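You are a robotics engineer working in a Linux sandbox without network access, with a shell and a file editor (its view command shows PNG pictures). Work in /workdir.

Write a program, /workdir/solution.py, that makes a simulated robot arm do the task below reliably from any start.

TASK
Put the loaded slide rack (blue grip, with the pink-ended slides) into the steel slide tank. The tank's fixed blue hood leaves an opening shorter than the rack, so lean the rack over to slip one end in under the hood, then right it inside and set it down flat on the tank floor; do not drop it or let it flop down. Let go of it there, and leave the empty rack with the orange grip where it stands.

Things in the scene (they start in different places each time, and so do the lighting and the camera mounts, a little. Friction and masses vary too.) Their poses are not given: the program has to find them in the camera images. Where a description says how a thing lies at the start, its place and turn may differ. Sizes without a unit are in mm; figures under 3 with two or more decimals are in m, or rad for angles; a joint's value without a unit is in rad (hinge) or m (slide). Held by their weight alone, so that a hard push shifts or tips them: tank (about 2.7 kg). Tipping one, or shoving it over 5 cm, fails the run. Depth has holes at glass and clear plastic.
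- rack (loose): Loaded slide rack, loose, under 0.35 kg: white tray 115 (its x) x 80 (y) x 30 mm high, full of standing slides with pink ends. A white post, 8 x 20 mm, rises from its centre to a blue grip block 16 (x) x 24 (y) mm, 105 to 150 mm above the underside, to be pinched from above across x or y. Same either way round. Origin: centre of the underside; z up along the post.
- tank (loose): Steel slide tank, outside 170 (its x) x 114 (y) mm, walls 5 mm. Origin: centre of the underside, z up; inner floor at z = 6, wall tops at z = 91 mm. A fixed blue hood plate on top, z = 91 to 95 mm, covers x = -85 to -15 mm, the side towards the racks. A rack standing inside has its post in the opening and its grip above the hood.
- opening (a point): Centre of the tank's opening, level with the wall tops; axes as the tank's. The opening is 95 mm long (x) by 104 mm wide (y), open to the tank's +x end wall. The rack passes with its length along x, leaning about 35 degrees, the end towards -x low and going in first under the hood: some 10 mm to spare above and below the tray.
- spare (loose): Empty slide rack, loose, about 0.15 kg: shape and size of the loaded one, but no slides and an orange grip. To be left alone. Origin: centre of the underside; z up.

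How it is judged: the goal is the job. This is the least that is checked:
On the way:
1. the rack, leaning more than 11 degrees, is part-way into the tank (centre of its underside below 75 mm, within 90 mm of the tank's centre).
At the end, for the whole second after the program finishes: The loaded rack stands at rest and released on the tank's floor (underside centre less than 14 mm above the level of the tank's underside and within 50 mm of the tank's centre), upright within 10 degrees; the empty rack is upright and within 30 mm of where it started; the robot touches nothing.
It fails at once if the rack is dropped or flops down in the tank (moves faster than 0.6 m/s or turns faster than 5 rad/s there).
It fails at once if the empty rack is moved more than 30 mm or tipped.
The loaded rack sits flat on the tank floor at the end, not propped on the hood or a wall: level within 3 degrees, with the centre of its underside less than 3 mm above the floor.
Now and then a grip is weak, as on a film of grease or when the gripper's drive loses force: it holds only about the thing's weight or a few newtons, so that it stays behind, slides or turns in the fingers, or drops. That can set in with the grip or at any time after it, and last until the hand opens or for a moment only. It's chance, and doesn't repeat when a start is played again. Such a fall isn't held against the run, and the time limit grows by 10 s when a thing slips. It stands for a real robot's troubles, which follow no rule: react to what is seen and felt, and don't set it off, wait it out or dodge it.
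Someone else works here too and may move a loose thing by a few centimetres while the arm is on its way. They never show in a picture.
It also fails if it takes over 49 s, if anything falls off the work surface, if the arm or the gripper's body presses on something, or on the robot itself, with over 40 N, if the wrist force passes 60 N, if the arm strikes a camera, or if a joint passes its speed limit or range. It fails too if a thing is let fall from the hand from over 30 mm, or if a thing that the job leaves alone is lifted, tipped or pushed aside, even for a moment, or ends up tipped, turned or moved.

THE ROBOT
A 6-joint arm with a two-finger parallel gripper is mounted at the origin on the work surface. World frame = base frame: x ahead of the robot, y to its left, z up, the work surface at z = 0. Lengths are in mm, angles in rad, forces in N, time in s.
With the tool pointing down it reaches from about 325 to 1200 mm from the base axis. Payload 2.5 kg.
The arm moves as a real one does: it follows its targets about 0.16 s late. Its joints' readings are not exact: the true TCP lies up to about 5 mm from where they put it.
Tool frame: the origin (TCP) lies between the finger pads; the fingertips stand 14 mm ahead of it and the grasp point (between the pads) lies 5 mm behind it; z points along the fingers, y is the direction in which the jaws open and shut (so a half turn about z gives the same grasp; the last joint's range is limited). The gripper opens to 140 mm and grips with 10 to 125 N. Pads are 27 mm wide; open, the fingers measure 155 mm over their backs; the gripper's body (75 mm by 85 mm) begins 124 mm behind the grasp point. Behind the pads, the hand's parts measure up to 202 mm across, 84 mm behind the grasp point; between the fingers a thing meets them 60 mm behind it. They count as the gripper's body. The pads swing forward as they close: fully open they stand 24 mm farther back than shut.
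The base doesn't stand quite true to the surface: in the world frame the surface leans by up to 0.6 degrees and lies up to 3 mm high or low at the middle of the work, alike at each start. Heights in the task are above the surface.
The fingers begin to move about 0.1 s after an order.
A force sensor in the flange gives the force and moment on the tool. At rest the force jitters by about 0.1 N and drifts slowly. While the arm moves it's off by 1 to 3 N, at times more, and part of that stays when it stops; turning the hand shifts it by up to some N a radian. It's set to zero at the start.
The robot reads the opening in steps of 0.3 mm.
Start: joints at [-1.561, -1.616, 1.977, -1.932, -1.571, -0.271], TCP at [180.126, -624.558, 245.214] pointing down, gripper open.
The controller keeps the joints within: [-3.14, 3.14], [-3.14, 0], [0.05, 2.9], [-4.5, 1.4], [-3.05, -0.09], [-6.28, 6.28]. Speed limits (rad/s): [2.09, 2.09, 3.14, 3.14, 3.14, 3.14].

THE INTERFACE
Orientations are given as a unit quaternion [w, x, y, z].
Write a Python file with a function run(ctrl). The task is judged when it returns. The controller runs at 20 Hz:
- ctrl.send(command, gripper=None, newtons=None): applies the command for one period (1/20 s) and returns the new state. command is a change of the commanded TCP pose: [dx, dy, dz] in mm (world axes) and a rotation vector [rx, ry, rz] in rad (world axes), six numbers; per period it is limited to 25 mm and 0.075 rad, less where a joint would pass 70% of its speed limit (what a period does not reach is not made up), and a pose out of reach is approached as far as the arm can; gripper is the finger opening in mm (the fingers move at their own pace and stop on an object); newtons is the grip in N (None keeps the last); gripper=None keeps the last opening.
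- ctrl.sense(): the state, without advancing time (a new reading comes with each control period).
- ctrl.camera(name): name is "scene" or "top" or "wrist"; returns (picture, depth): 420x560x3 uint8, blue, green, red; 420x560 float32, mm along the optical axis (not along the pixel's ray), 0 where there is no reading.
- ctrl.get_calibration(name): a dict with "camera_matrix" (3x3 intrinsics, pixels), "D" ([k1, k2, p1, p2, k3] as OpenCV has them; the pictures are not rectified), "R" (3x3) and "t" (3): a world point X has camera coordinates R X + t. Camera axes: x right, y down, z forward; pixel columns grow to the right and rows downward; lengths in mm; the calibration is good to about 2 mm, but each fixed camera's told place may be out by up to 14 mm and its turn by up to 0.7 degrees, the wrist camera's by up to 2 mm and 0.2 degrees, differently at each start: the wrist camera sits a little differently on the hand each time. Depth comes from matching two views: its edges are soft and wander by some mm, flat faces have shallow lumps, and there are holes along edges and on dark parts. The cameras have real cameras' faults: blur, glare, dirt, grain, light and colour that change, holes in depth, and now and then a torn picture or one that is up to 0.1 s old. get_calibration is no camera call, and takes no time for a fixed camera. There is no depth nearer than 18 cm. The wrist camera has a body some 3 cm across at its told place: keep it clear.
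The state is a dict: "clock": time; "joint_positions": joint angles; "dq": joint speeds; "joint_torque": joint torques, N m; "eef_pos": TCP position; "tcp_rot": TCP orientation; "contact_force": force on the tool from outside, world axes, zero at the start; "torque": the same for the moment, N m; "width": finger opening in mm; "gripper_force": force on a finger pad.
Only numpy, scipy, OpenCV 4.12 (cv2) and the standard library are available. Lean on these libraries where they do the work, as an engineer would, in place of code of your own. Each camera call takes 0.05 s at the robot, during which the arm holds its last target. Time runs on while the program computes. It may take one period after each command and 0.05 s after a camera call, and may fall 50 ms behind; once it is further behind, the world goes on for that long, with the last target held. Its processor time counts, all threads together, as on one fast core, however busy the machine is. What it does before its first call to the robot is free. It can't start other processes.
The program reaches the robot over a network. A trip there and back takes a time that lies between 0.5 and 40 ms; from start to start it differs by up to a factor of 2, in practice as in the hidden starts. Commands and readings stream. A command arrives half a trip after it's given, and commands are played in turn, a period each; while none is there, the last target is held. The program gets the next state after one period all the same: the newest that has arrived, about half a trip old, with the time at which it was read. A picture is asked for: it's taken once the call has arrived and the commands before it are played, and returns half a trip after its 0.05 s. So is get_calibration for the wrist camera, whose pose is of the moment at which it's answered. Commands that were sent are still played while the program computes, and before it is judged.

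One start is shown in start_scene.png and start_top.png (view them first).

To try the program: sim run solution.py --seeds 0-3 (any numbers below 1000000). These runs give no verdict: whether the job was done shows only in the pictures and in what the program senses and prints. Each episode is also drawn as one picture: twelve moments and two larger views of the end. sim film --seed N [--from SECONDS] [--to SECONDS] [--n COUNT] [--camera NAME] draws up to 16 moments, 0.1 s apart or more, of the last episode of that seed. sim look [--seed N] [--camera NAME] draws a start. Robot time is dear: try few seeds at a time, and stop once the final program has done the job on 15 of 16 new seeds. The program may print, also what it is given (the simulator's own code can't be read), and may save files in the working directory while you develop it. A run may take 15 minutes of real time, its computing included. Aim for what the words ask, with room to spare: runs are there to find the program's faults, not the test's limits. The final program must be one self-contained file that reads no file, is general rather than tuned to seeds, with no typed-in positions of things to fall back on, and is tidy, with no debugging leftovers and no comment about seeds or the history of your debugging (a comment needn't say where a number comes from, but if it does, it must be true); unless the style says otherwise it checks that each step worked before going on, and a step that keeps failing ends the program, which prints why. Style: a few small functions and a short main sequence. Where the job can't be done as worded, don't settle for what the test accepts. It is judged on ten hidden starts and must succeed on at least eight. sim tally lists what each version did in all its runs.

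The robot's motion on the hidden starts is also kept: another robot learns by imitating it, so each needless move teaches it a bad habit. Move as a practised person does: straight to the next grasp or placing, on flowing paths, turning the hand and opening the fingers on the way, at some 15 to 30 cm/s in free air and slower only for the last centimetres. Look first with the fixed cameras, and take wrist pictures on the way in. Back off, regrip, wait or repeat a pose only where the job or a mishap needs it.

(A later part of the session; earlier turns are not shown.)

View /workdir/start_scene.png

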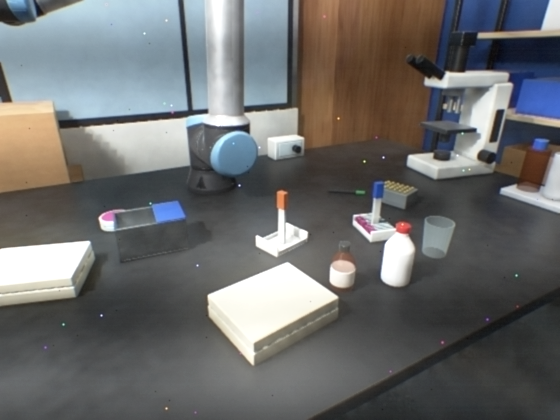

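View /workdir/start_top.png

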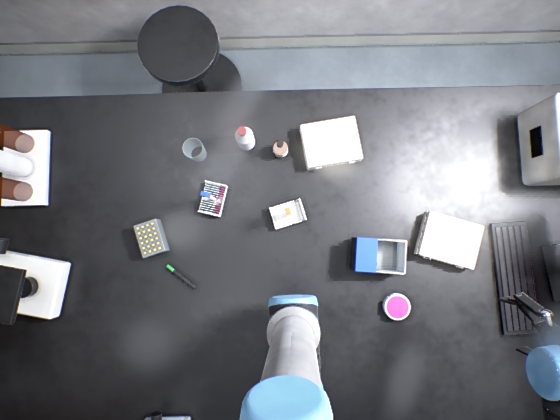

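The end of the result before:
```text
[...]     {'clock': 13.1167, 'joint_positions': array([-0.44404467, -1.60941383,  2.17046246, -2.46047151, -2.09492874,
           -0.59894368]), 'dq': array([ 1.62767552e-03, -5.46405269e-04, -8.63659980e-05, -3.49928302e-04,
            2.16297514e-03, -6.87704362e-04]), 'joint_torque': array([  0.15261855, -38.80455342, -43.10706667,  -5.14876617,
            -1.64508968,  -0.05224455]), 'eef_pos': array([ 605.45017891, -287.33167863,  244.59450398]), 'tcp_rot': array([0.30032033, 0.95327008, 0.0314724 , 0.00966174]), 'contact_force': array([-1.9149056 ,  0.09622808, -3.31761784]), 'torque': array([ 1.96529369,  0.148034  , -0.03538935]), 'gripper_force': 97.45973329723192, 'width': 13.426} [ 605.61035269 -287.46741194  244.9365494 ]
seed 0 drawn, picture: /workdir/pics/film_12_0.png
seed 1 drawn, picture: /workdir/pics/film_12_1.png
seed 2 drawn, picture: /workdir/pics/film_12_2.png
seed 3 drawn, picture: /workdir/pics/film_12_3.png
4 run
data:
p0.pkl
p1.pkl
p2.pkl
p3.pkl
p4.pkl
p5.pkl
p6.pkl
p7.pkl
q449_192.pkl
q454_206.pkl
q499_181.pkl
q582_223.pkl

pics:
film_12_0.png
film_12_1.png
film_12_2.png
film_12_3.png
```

```bash
cd /workdir; cat > v2.py <<'E'
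import pickle,cv2,numpy as np,sys
def dv(d,a,b): 
    o=cv2.applyColorMap(np.clip((d-a)/(b-a)*255,0,255).astype('u1'),cv2.COLORMAP_TURBO);o[d==0]=0;return o
for f,o in (('q499_181','a'),('q454_206','b')):
  L=pickle.load(open(f'data/{f}.pkl','rb'));P=L['pics']
  print([(p[0],p[3]['clock'],p[4]['clock']) for p in P])
  ids=[3,7,8,9,11,13,14,16,17]
  t=[]
  for i in ids: t.append(np.vstack([P[i][1],dv(P[i][2],170,500)]))
  cv2.imwrite(o+'.png',np.vstack([np.hstack([t[1],t[2],t[3],t[4]]),np.hstack([t[5],t[6],t[7],t[8]])]))
E
python3 v2.py
```

View /workdir/a.png

View /workdir/b.png

View /workdir/pics/film_12_1.png

```text
[('mv', 1.7167, 1.7833), ('mv', 2.1833, 2.25), ('mv', 2.65, 2.7167), ('mv', 3.1167, 3.1833), ('mv', 3.5833, 3.65), ('mv', 4.05, 4.1167), ('mv', 4.5167, 4.5833), ('hover', 4.9833, 5.05), ('hover2', 5.95, 6.0167), ('grip', 7.9167, 7.9833), ('lift', 8.4833, 8.55), ('lift', 9.35, 9.4167), ('carry', 10.2667, 10.3333), ('carry', 10.7833, 10.85), ('carry', 11.3, 11.3667), ('carry', 11.8167, 11.8833), ('tank', 12.2833, 12.35), ('tank2', 13.25, 13.3167)]
[('mv', 1.6667, 1.7333), ('mv', 2.1333, 2.2), ('mv', 2.6, 2.6583), ('mv', 3.0583, 3.1167), ('mv', 3.5167, 3.575), ('mv', 3.975, 4.0333), ('mv', 4.4333, 4.4917), ('hover', 4.8917, 4.9583), ('hover2', 5.8583, 5.925), ('grip', 7.825, 7.8917), ('lift', 8.3917, 8.4583), ('lift', 9.2583, 9.325), ('carry', 10.175, 10.2333), ('carry', 10.6833, 10.7417), ('carry', 11.1917, 11.25), ('carry', 11.7, 11.7583), ('tank', 12.1583, 12.2167), ('tank2', 13.1167, 13.1833)]
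```

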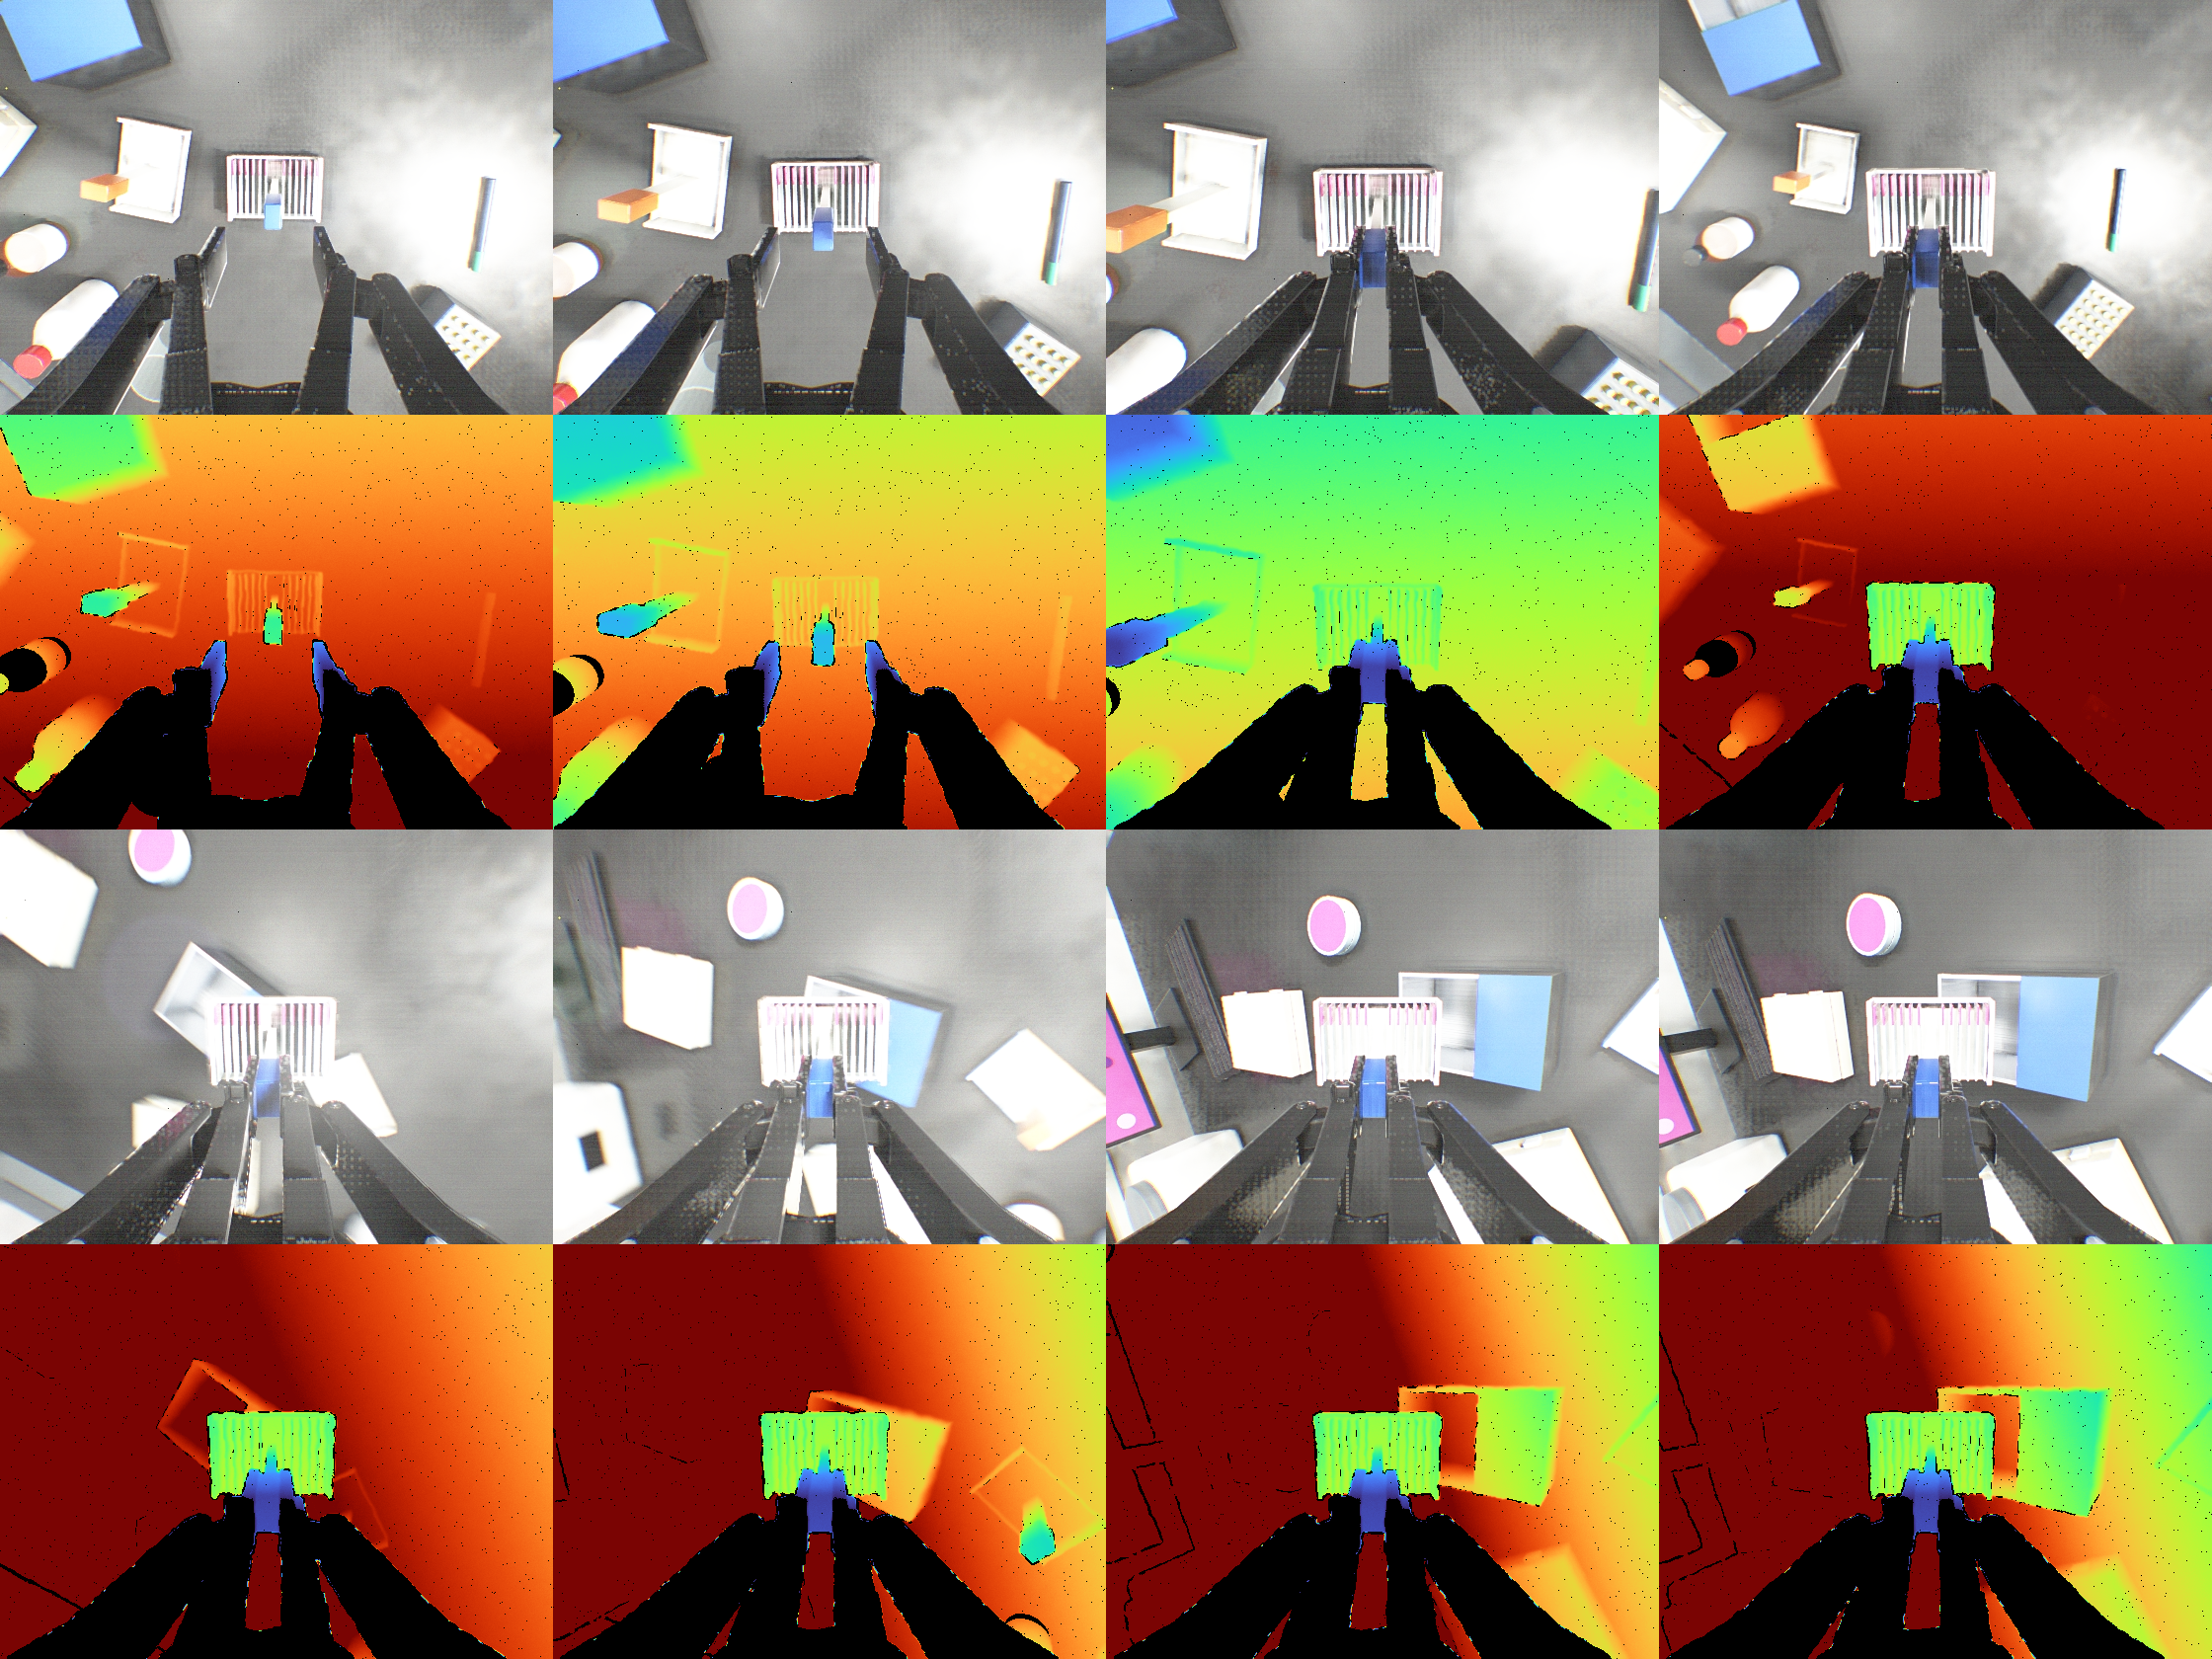

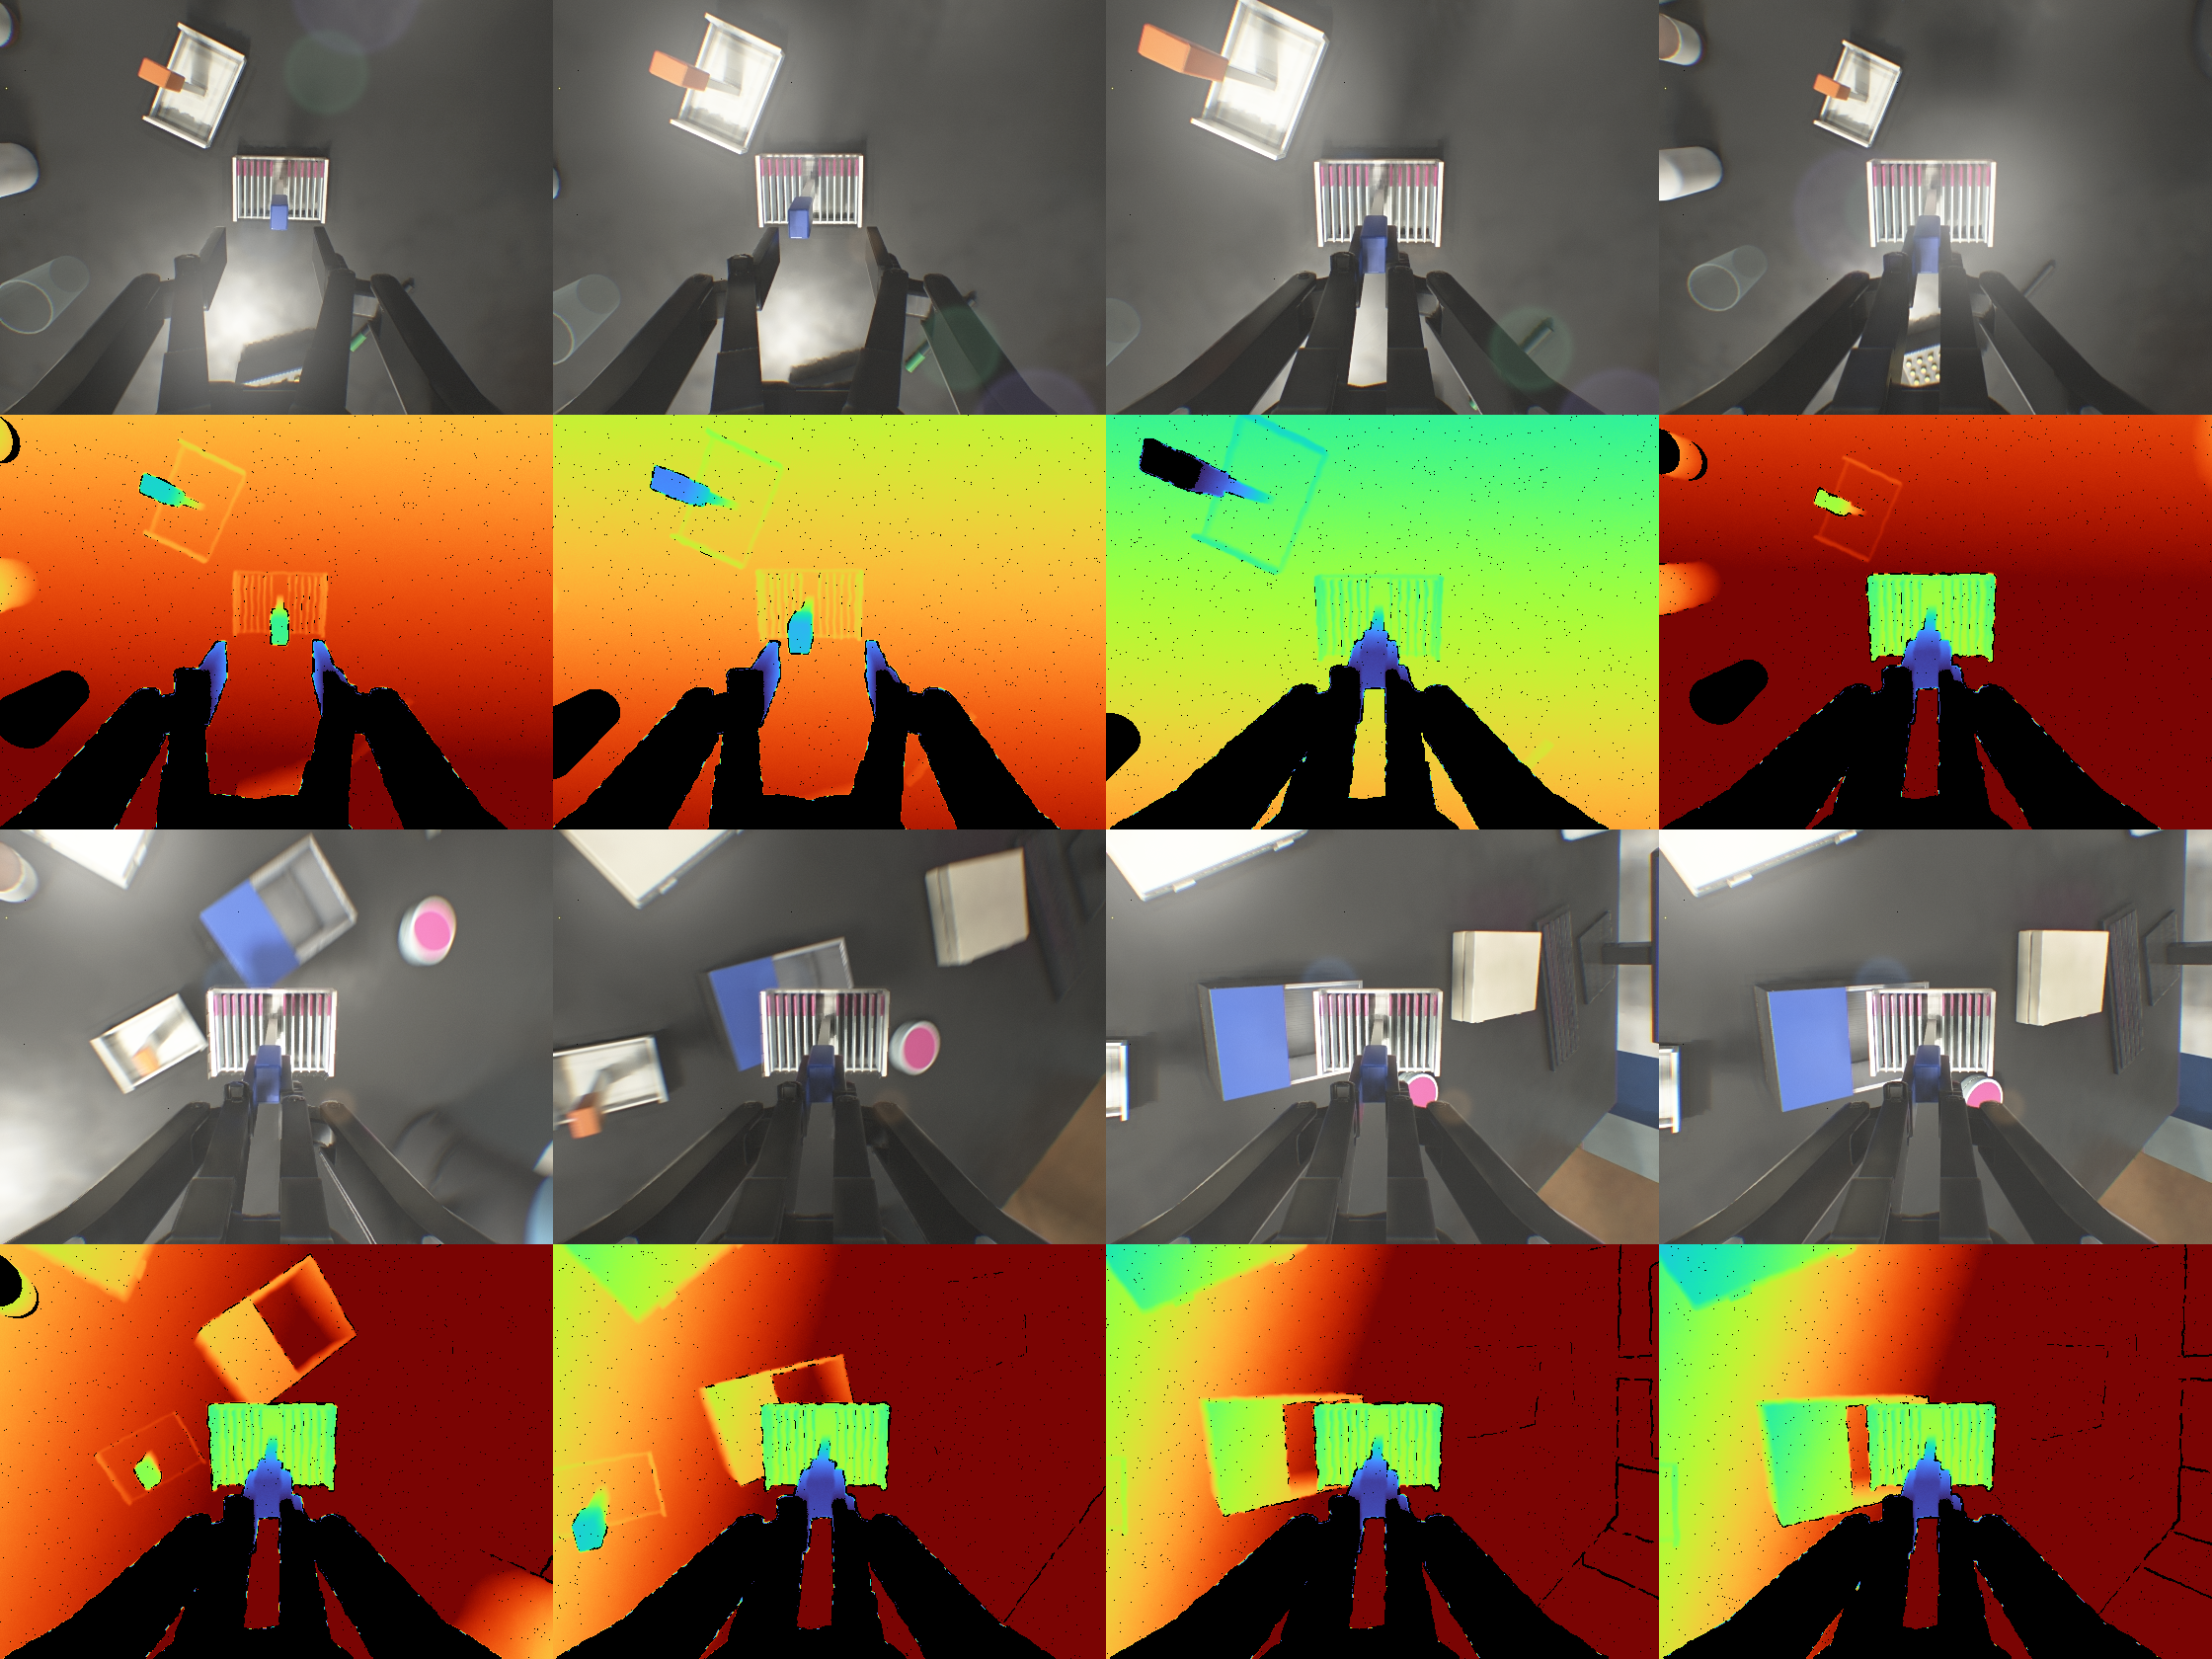

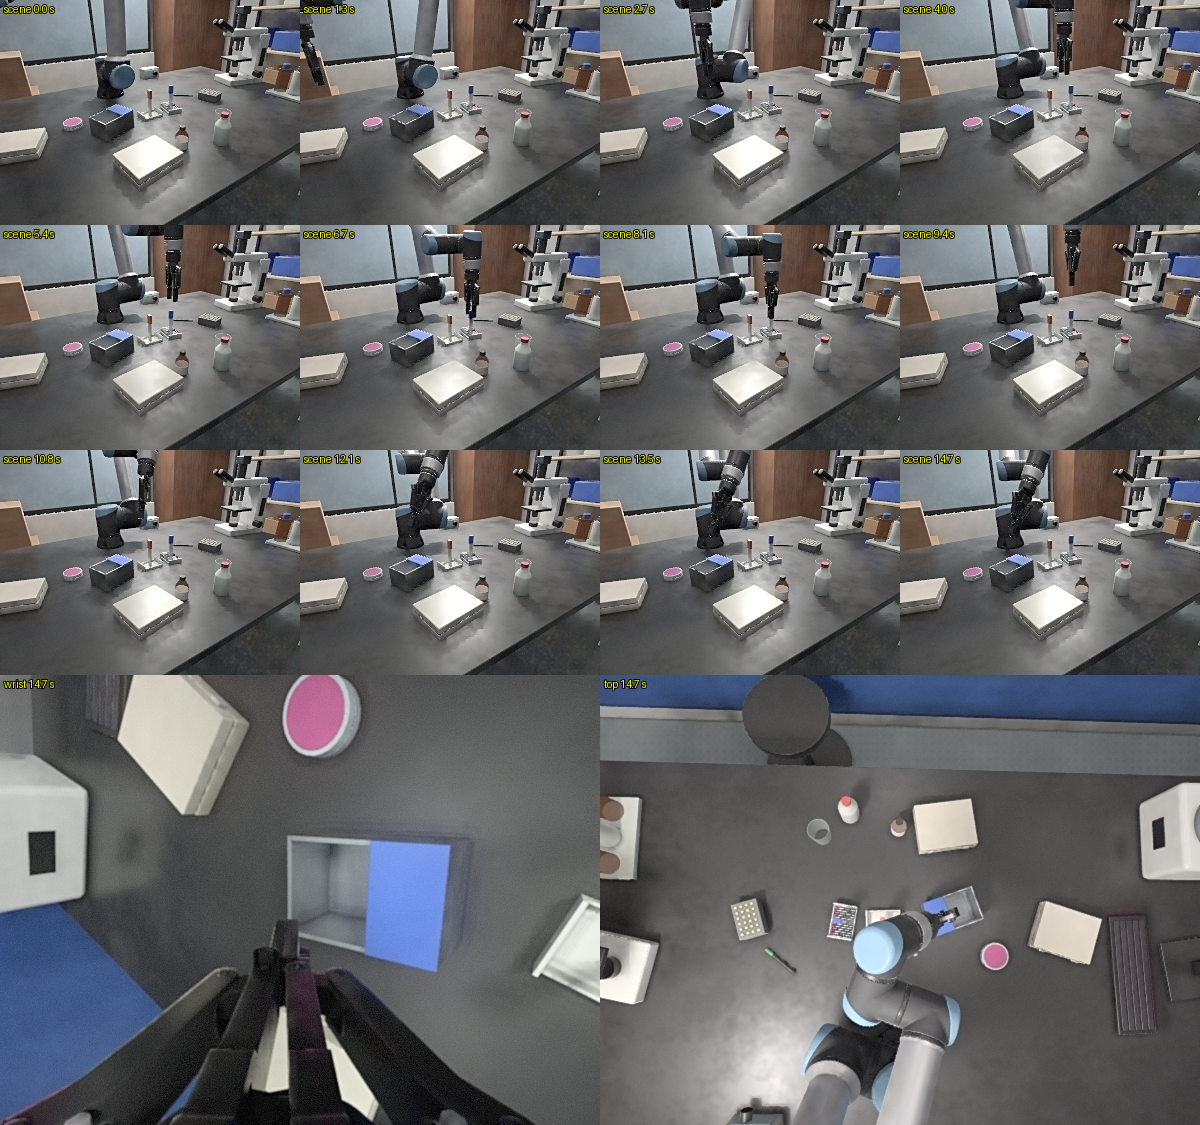

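```bash
cd /workdir; cat > perc.py <<'E'
import cv2
import numpy as np
from scipy.optimize import least_squares
from scipy.spatial import cKDTree
from scipy.spatial.transform import Rotation

inv, norm = np.linalg.inv, np.linalg.norm

# Models: boxes as (low corner, high corner) in the thing's own frame, mm.
TRAY = np.array([[[-57.5, -40, 0], [57.5, 40, 30]]])
HANDLE = np.array([[[-4, -10, 30], [4, 10, 105]], [[-8, -12, 105], [8, 12, 150]]], float)
RACK = np.concatenate([TRAY, HANDLE])
TANK = np.array([[[-85, -57, 91], [-15, 57, 95]], [[-85, -57, 0], [-80, 57, 91]], [[80, -57, 0], [85, 57, 91]],
                 [[-85, -57, 0], [85, -52, 91]], [[-85, 52, 0], [85, 57, 91]]], float)
UPRIGHT, PINCHED, FREE = [0, 1, 2, 5], [0, 1, 2, 3], [0, 1, 2, 3, 4, 5]

def pose(xyz=(0, 0, 0), rotvec=(0, 0, 0)):
    T = np.eye(4)
    T[:3, :3], T[:3, 3] = cv2.Rodrigues(np.array(rotvec, float))[0], xyz
    return T

def local(T, points):
    return (points - T[:3, 3]) @ T[:3, :3]

def gaps(points, boxes):
    """Distance from each point to the nearest box."""
    p = points[..., None, :]
    out = p - np.clip(p, boxes[:, 0], boxes[:, 1])
    return np.sqrt(np.einsum('...i,...i', out, out).min(-1))

def faces(boxes, eye):
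    """The faces of the boxes that are turned to the eye, as flat boxes."""
    seen = []
    for box in boxes:
        for axis in range(3):
            if not box[0, axis] <= eye[axis] <= box[1, axis]:
                seen.append(box.copy())
                seen[-1][:, axis] = box[int(eye[axis] > box[1, axis]), axis]
    return np.array(seen)

def thin(points, count):
    return points[np.linspace(0, len(points) - 1, min(count, len(points))).astype(int)]

def fit(points, model, T, freedoms, gates):
    """Refine pose T so that the model meets the points within each gate in turn."""
    for gate in gates:
        near = local(T, points)
        near = thin(near[gaps(near, model) < gate], 500)
        if len(near) < 30:
            break
        def shift(x):
            twist = np.zeros(6)
            twist[freedoms] = x
            return pose(twist[:3], twist[3:] / 60)
        best = least_squares(lambda x: gaps(local(shift(x), near), model), np.zeros(len(freedoms)),
                             loss='soft_l1', f_scale=gate / 4, max_nfev=12, ftol=3e-3)
        T = T @ shift(best.x)
    return T

def rays(cal, stride):
    v, u = np.mgrid[0:420:stride, 0:560:stride].astype(float)
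    xy = cv2.undistortPoints(np.dstack([u, v]).reshape(-1, 1, 2), cal['camera_matrix'], cal['D'])[:, 0]
    return np.c_[xy, np.ones(len(xy))]
E
cat > t1.py <<'E'
from perc import *
import pickle,glob,time
np.set_printoptions(precision=1,suppress=True,linewidth=200)
def TS(s):
    T=np.eye(4);T[:3,:3]=Rotation.from_quat(np.roll(s['tcp_rot'],-1)).as_matrix();T[:3,3]=s['eef_pos'];return T
def camT(c):
    T=np.eye(4);T[:3,:3]=c['R'];T[:3,3]=c['t'];return inv(T)
G={'q499_181':(526,-116,4.31),'q449_192':(477,-155,5.08),'q454_206':(521,-136,4.38),'q582_223':(606,-297,4.78)}
def at(L,t):
    S=L['st'];c=np.array([s['clock'] for s in S]);i=np.clip(np.searchsorted(c,t),1,len(c)-1);f=(t-c[i-1])/(c[i]-c[i-1])
    A,B=TS(S[i-1]),TS(S[i]);D=inv(A)@B;return A@pose(D[:3,3]*f,cv2.Rodrigues(D[:3,:3])[0].ravel()*f)
if __name__=='__main__':
 for f,g in G.items():
  L=pickle.load(open(f'data/{f}.pkl','rb'));M=inv(TS(L['st'][0]))@camT(L['cw']);r=rays(L['cw'],2);r1=rays(L['cw'],1);print(f)
  for tag,im,d,s0,s1 in L['pics']:
   if tag not in('mv','carry','tank','tank2'):continue
   out=f'{tag:6s} v={norm(s1["eef_pos"]-s0["eef_pos"])/(s1["clock"]-s0["clock"]):4.0f} dt={s1["clock"]-s0["clock"]:.3f}'
   for back in (0,.025,.05):
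    C=at(L,s1['clock']-back)@M;dd=d[::2,::2].ravel();P=(r*dd[:,None])[dd>0]@C[:3,:3].T+C[:3,3]
    T=pose((g[0],g[1],0),(0,0,g[2]));P=P[(norm(P[:,:2]-g[:2],axis=1)<150)&(P[:,2]<110)&(P[:,2]>20)]
    if len(P)<1500:out=None;break
    t=time.process_time();m=faces(TANK,local(T,C[:3,3]));T=fit(P[P[:,2]>65],m,T,UPRIGHT,[50,15]);T=fit(P,m,T,UPRIGHT,[6]);t=time.process_time()-t
    out+=f' | {T[:3,3]} {np.degrees(np.arctan2(T[1,0],T[0,0])):.1f} {np.median(gaps(local(T,P),m)):.1f} {t*1e3:.0f}ms'
   if out is None: continue
   if tag.startswith('tank'):
    W=local(T,(r1*d.reshape(-1,1))@C[:3,:3].T+C[:3,3]);e=local(T,C[:3,3]);D=r1@C[:3,:3].T@T[:3,:3];Q=e+D*((95-e[2])/D[:,2])[:,None]
    b=(im[...,0].astype(int)-im[...,2]).ravel();k=(Q[:,0]>-95)&(Q[:,0]<-5)&(abs(Q[:,1])<67);k&=b>np.median(b[k])/2
    k=cv2.morphologyEx(k.reshape(420,560).astype('u1'),cv2.MORPH_OPEN,np.ones((3,3))).ravel()>0
    tb=(abs(W[:,2])<10)&(d.ravel()>0)&(norm(W[:,:2],axis=1)<250)&(norm(W[:,:2],axis=1)>110)
    out+=f'\n      colour {np.array(np.hstack(cv2.minAreaRect(Q[k,:2].astype("f4"))))} table {np.median(W[tb,2]):.1f}'
   print(out)
E
OMP_NUM_THREADS=1 python3 t1.py
```

```text
q499_181
mv     v= 325 dt=0.067 | [ 531.1 -100.4    2.6] -113.5 0.6 82ms | [ 527.9 -106.6    2.8] -112.9 0.6 90ms | [ 524.6 -112.8    2.9] -112.4 0.6 75ms
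mv     v= 287 dt=0.067 | [ 528.4 -101.2    2.4] -112.9 0.5 89ms | [ 526.5 -107.     2.4] -112.4 0.5 77ms | [ 524.5 -112.9    2.6] -111.9 0.5 73ms
mv     v= 221 dt=0.067 | [ 526.9 -103.9    2.2] -112.9 0.5 77ms | [ 526.  -108.5    2.4] -112.5 0.5 94ms | [ 525.  -113.3    2.5] -112.2 0.5 94ms
mv     v= 134 dt=0.067 | [ 525.9 -108.     2.3] -112.2 0.5 85ms | [ 525.6 -111.     2.3] -112.0 0.5 80ms | [ 525.3 -114.     2.3] -111.8 0.5 74ms
mv     v=  33 dt=0.067 | [ 525.4 -112.9    2.3] -112.3 0.5 78ms | [ 525.3 -113.7    2.3] -112.2 0.5 73ms | [ 525.3 -114.4    2.4] -112.2 0.5 73ms
carry  v= 175 dt=0.067 | [ 517.4 -131.2    5.7] -114.6 0.7 96ms | [ 520.7 -124.5    4.1] -113.5 0.6 92ms | [ 524.  -117.6    2.6] -112.4 0.5 79ms
carry  v= 148 dt=0.067 | [ 523.4 -128.6    0.8] -114.4 0.6 80ms | [ 523.5 -123.1    1.1] -113.5 0.5 75ms | [ 523.6 -117.8    1.4] -112.5 0.5 64ms
carry  v=  36 dt=0.067 | [ 523.7 -118.8    1. ] -112.7 0.6 74ms | [ 523.5 -117.6    1.2] -112.6 0.6 68ms | [ 523.4 -116.3    1.4] -112.4 0.6 75ms
tank   v=   0 dt=0.067 | [ 523.5 -116.1    1.5] -112.4 0.6 80ms | [ 523.5 -116.1    1.5] -112.4 0.6 74ms | [ 523.5 -116.1    1.5] -112.4 0.6 71ms
      colour [-49.5   0.1  71.5 115.    0.4] table 0.5
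tank2  v=   0 dt=0.067 | [ 523.5 -116.     1.4] -112.2 0.5 64ms | [ 523.5 -116.     1.4] -112.2 0.5 74ms | [ 523.5 -116.     1.5] -112.2 0.5 70ms
      colour [-49.6   0.4  71.5 114.8   0.3] table 0.5
q449_192
mv     v= 311 dt=0.067 | [ 490.  -156.6    3. ] -69.5 0.6 80ms | [ 486.9 -163.1    3.1] -69.4 0.6 80ms | [ 483.7 -169.7    3.2] -69.1 0.6 78ms
mv     v= 335 dt=0.067 | [ 490.  -153.7    3.4] -69.9 0.6 82ms | [ 487.  -160.8    3.5] -69.6 0.6 84ms | [ 484.2 -168.2    3.7] -69.3 0.6 85ms
mv     v= 328 dt=0.067 | [ 490.2 -155.1    3.4] -69.7 0.5 84ms | [ 487.9 -162.4    3.6] -69.3 0.5 80ms | [ 485.6 -169.8    3.6] -69.2 0.5 80ms
mv     v= 291 dt=0.067 | [ 494.1 -138.8    3.1] -70.3 0.5 77ms | [ 492.5 -145.3    3.2] -70.1 0.5 93ms | [ 490.9 -151.9    3.3] -69.9 0.5 96ms
carry  v= 204 dt=0.058 | [ 483.5 -181.6    5.2] -70.8 0.6 90ms | [ 486.3 -174.5    4. ] -70.2 0.6 75ms | [ 488.6 -167.4    3. ] -69.3 0.6 60ms
carry  v= 238 dt=0.067 | [ 480.4 -207.4    6.8] -73.6 1.0 88ms | [ 481.8 -199.6    6.3] -72.6 0.9 119ms | [ 483.3 -191.7    5.4] -71.8 0.7 76ms
carry  v= 176 dt=0.067 | [ 487.1 -182.6    3.6] -70.9 0.6 79ms | [ 486.4 -177.     3.8] -70.2 0.5 83ms | [ 486.  -171.2    4. ] -69.5 0.5 73ms
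carry  v=  45 dt=0.067 | [ 485.9 -174.7    3.8] -69.8 0.5 84ms | [ 485.6 -173.3    3.9] -69.6 0.5 76ms | [ 485.3 -171.9    4. ] -69.4 0.5 86ms
tank   v=   0 dt=0.067 | [ 485.3 -172.     4. ] -69.4 0.5 75ms | [ 485.3 -172.     4. ] -69.4 0.5 84ms | [ 485.3 -172.     4. ] -69.4 0.5 100ms
      colour [-49.8   0.2  70.4 113.7   0.1] table 0.6
tank2  v=   1 dt=0.067 | [ 485.2 -172.     3.8] -69.5 0.5 104ms | [ 485.2 -172.     3.9] -69.5 0.5 108ms | [ 485.2 -172.     3.9] -69.5 0.5 91ms
      colour [-49.8   0.3  70.6 113.8   0.2] table 0.7
q454_206
mv     v= 312 dt=0.067 | [ 517.8 -121.6    0.3] -109.1 0.6 86ms | [ 514.8 -128.4    0.4] -108.8 0.6 79ms | [ 511.6 -135.1    0.6] -108.7 0.6 66ms
mv     v= 335 dt=0.067 | [ 518.4 -120.1    0.6] -109.1 0.6 89ms | [ 515.3 -127.5    0.7] -109.1 0.6 77ms | [ 512.2 -134.8    0.9] -108.9 0.5 77ms
mv     v= 331 dt=0.058 | [ 517.1 -122.2    1.1] -108.9 0.5 89ms | [ 514.5 -129.7    1.2] -108.9 0.5 91ms | [ 511.8 -137.1    1.4] -108.7 0.5 86ms
mv     v= 293 dt=0.058 | [ 516.2 -124.2    1.1] -109.1 0.5 81ms | [ 514.2 -130.6    1.2] -109.0 0.5 73ms | [ 512.2 -137.1    1.4] -108.9 0.5 78ms
mv     v= 226 dt=0.058 | [ 514.9 -126.9    1. ] -109.0 0.5 79ms | [ 513.6 -132.     1.2] -108.8 0.5 70ms | [ 512.2 -137.2    1.3] -108.7 0.5 69ms
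carry  v= 238 dt=0.058 | [ 516.5 -152.4    1.5] -106.4 0.7 76ms | [ 513.8 -145.5    1.3] -107.7 0.6 71ms | [ 510.9 -138.8    1.3] -108.7 0.6 71ms
carry  v= 176 dt=0.058 | [ 511.1 -149.9    0.9] -106.8 0.7 85ms | [ 510.4 -144.5    1.3] -107.7 0.6 86ms | [ 509.9 -139.     1.8] -108.6 0.6 93ms
carry  v=  44 dt=0.058 | [ 510.6 -142.3    1.7] -108.6 0.6 89ms | [ 510.7 -141.     1.9] -108.7 0.6 88ms | [ 510.8 -139.6    2. ] -108.9 0.5 90ms
tank   v=   0 dt=0.058 | [ 510.7 -139.9    2. ] -108.6 0.5 85ms | [ 510.7 -139.9    2. ] -108.6 0.5 81ms | [ 510.7 -139.9    2. ] -108.6 0.5 79ms
      colour [-49.7   0.2 114.4  70.4  90. ] table -0.3
tank2  v=   1 dt=0.067 | [ 511.  -139.9    2.1] -108.8 0.5 92ms | [ 510.9 -139.9    2.1] -108.8 0.5 85ms | [ 510.9 -139.9    2.1] -108.8 0.5 84ms
      colour [-49.8   0.   70.4 114.3   0.1] table -0.4
q582_223
mv     v= 327 dt=0.058 | [ 608.8 -268.     3.8] -85.3 0.5 87ms | [ 605.9 -277.5    3.9] -85.8 0.5 89ms | [ 602.9 -287.     4.1] -86.2 0.5 85ms
mv     v= 353 dt=0.058 | [ 612.  -265.9    3.3] -85.3 0.6 92ms | [ 607.9 -275.6    3.5] -85.9 0.6 81ms | [ 603.7 -285.1    3.6] -86.3 0.6 98ms
mv     v= 345 dt=0.058 | [ 614.7 -269.5    3.2] -85.1 0.5 98ms | [ 609.8 -278.5    3.4] -85.5 0.5 79ms | [ 604.6 -287.6    3.4] -86.0 0.5 73ms
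carry  v= 309 dt=0.058 | [ 612.2 -306.6    7.4] -85.4 0.7 84ms | [ 609.  -296.9    4.7] -85.6 0.6 73ms | [ 605.8 -287.1    2. ] -86.1 0.6 76ms
carry  v= 357 dt=0.058 | [ 609.2 -309.8    5.7] -85.0 0.9 81ms | [ 606.9 -298.8    4.2] -85.5 0.7 61ms | [ 604.7 -287.6    2.6] -86.1 0.7 75ms
carry  v=  66 dt=0.058 | [ 603.4 -291.8    3.2] -86.1 0.7 72ms | [ 603.4 -289.8    3.4] -86.2 0.7 74ms | [ 603.4 -287.7    3.6] -86.3 0.7 66ms
tank   v=   0 dt=0.058 | [ 603.4 -288.     3.5] -86.5 0.7 72ms | [ 603.4 -288.     3.5] -86.5 0.7 74ms | [ 603.4 -288.     3.5] -86.5 0.7 80ms
      colour [-49.4   0.1  70.3 114.6   0.4] table -0.1
tank2  v=   1 dt=0.058 | [ 603.8 -288.3    3.5] -86.2 0.7 89ms | [ 603.8 -288.3    3.5] -86.2 0.7 66ms | [ 603.8 -288.3    3.5] -86.2 0.7 67ms
      colour [-49.7   0.3  70.4 114.3   0.1] table -0.2
```

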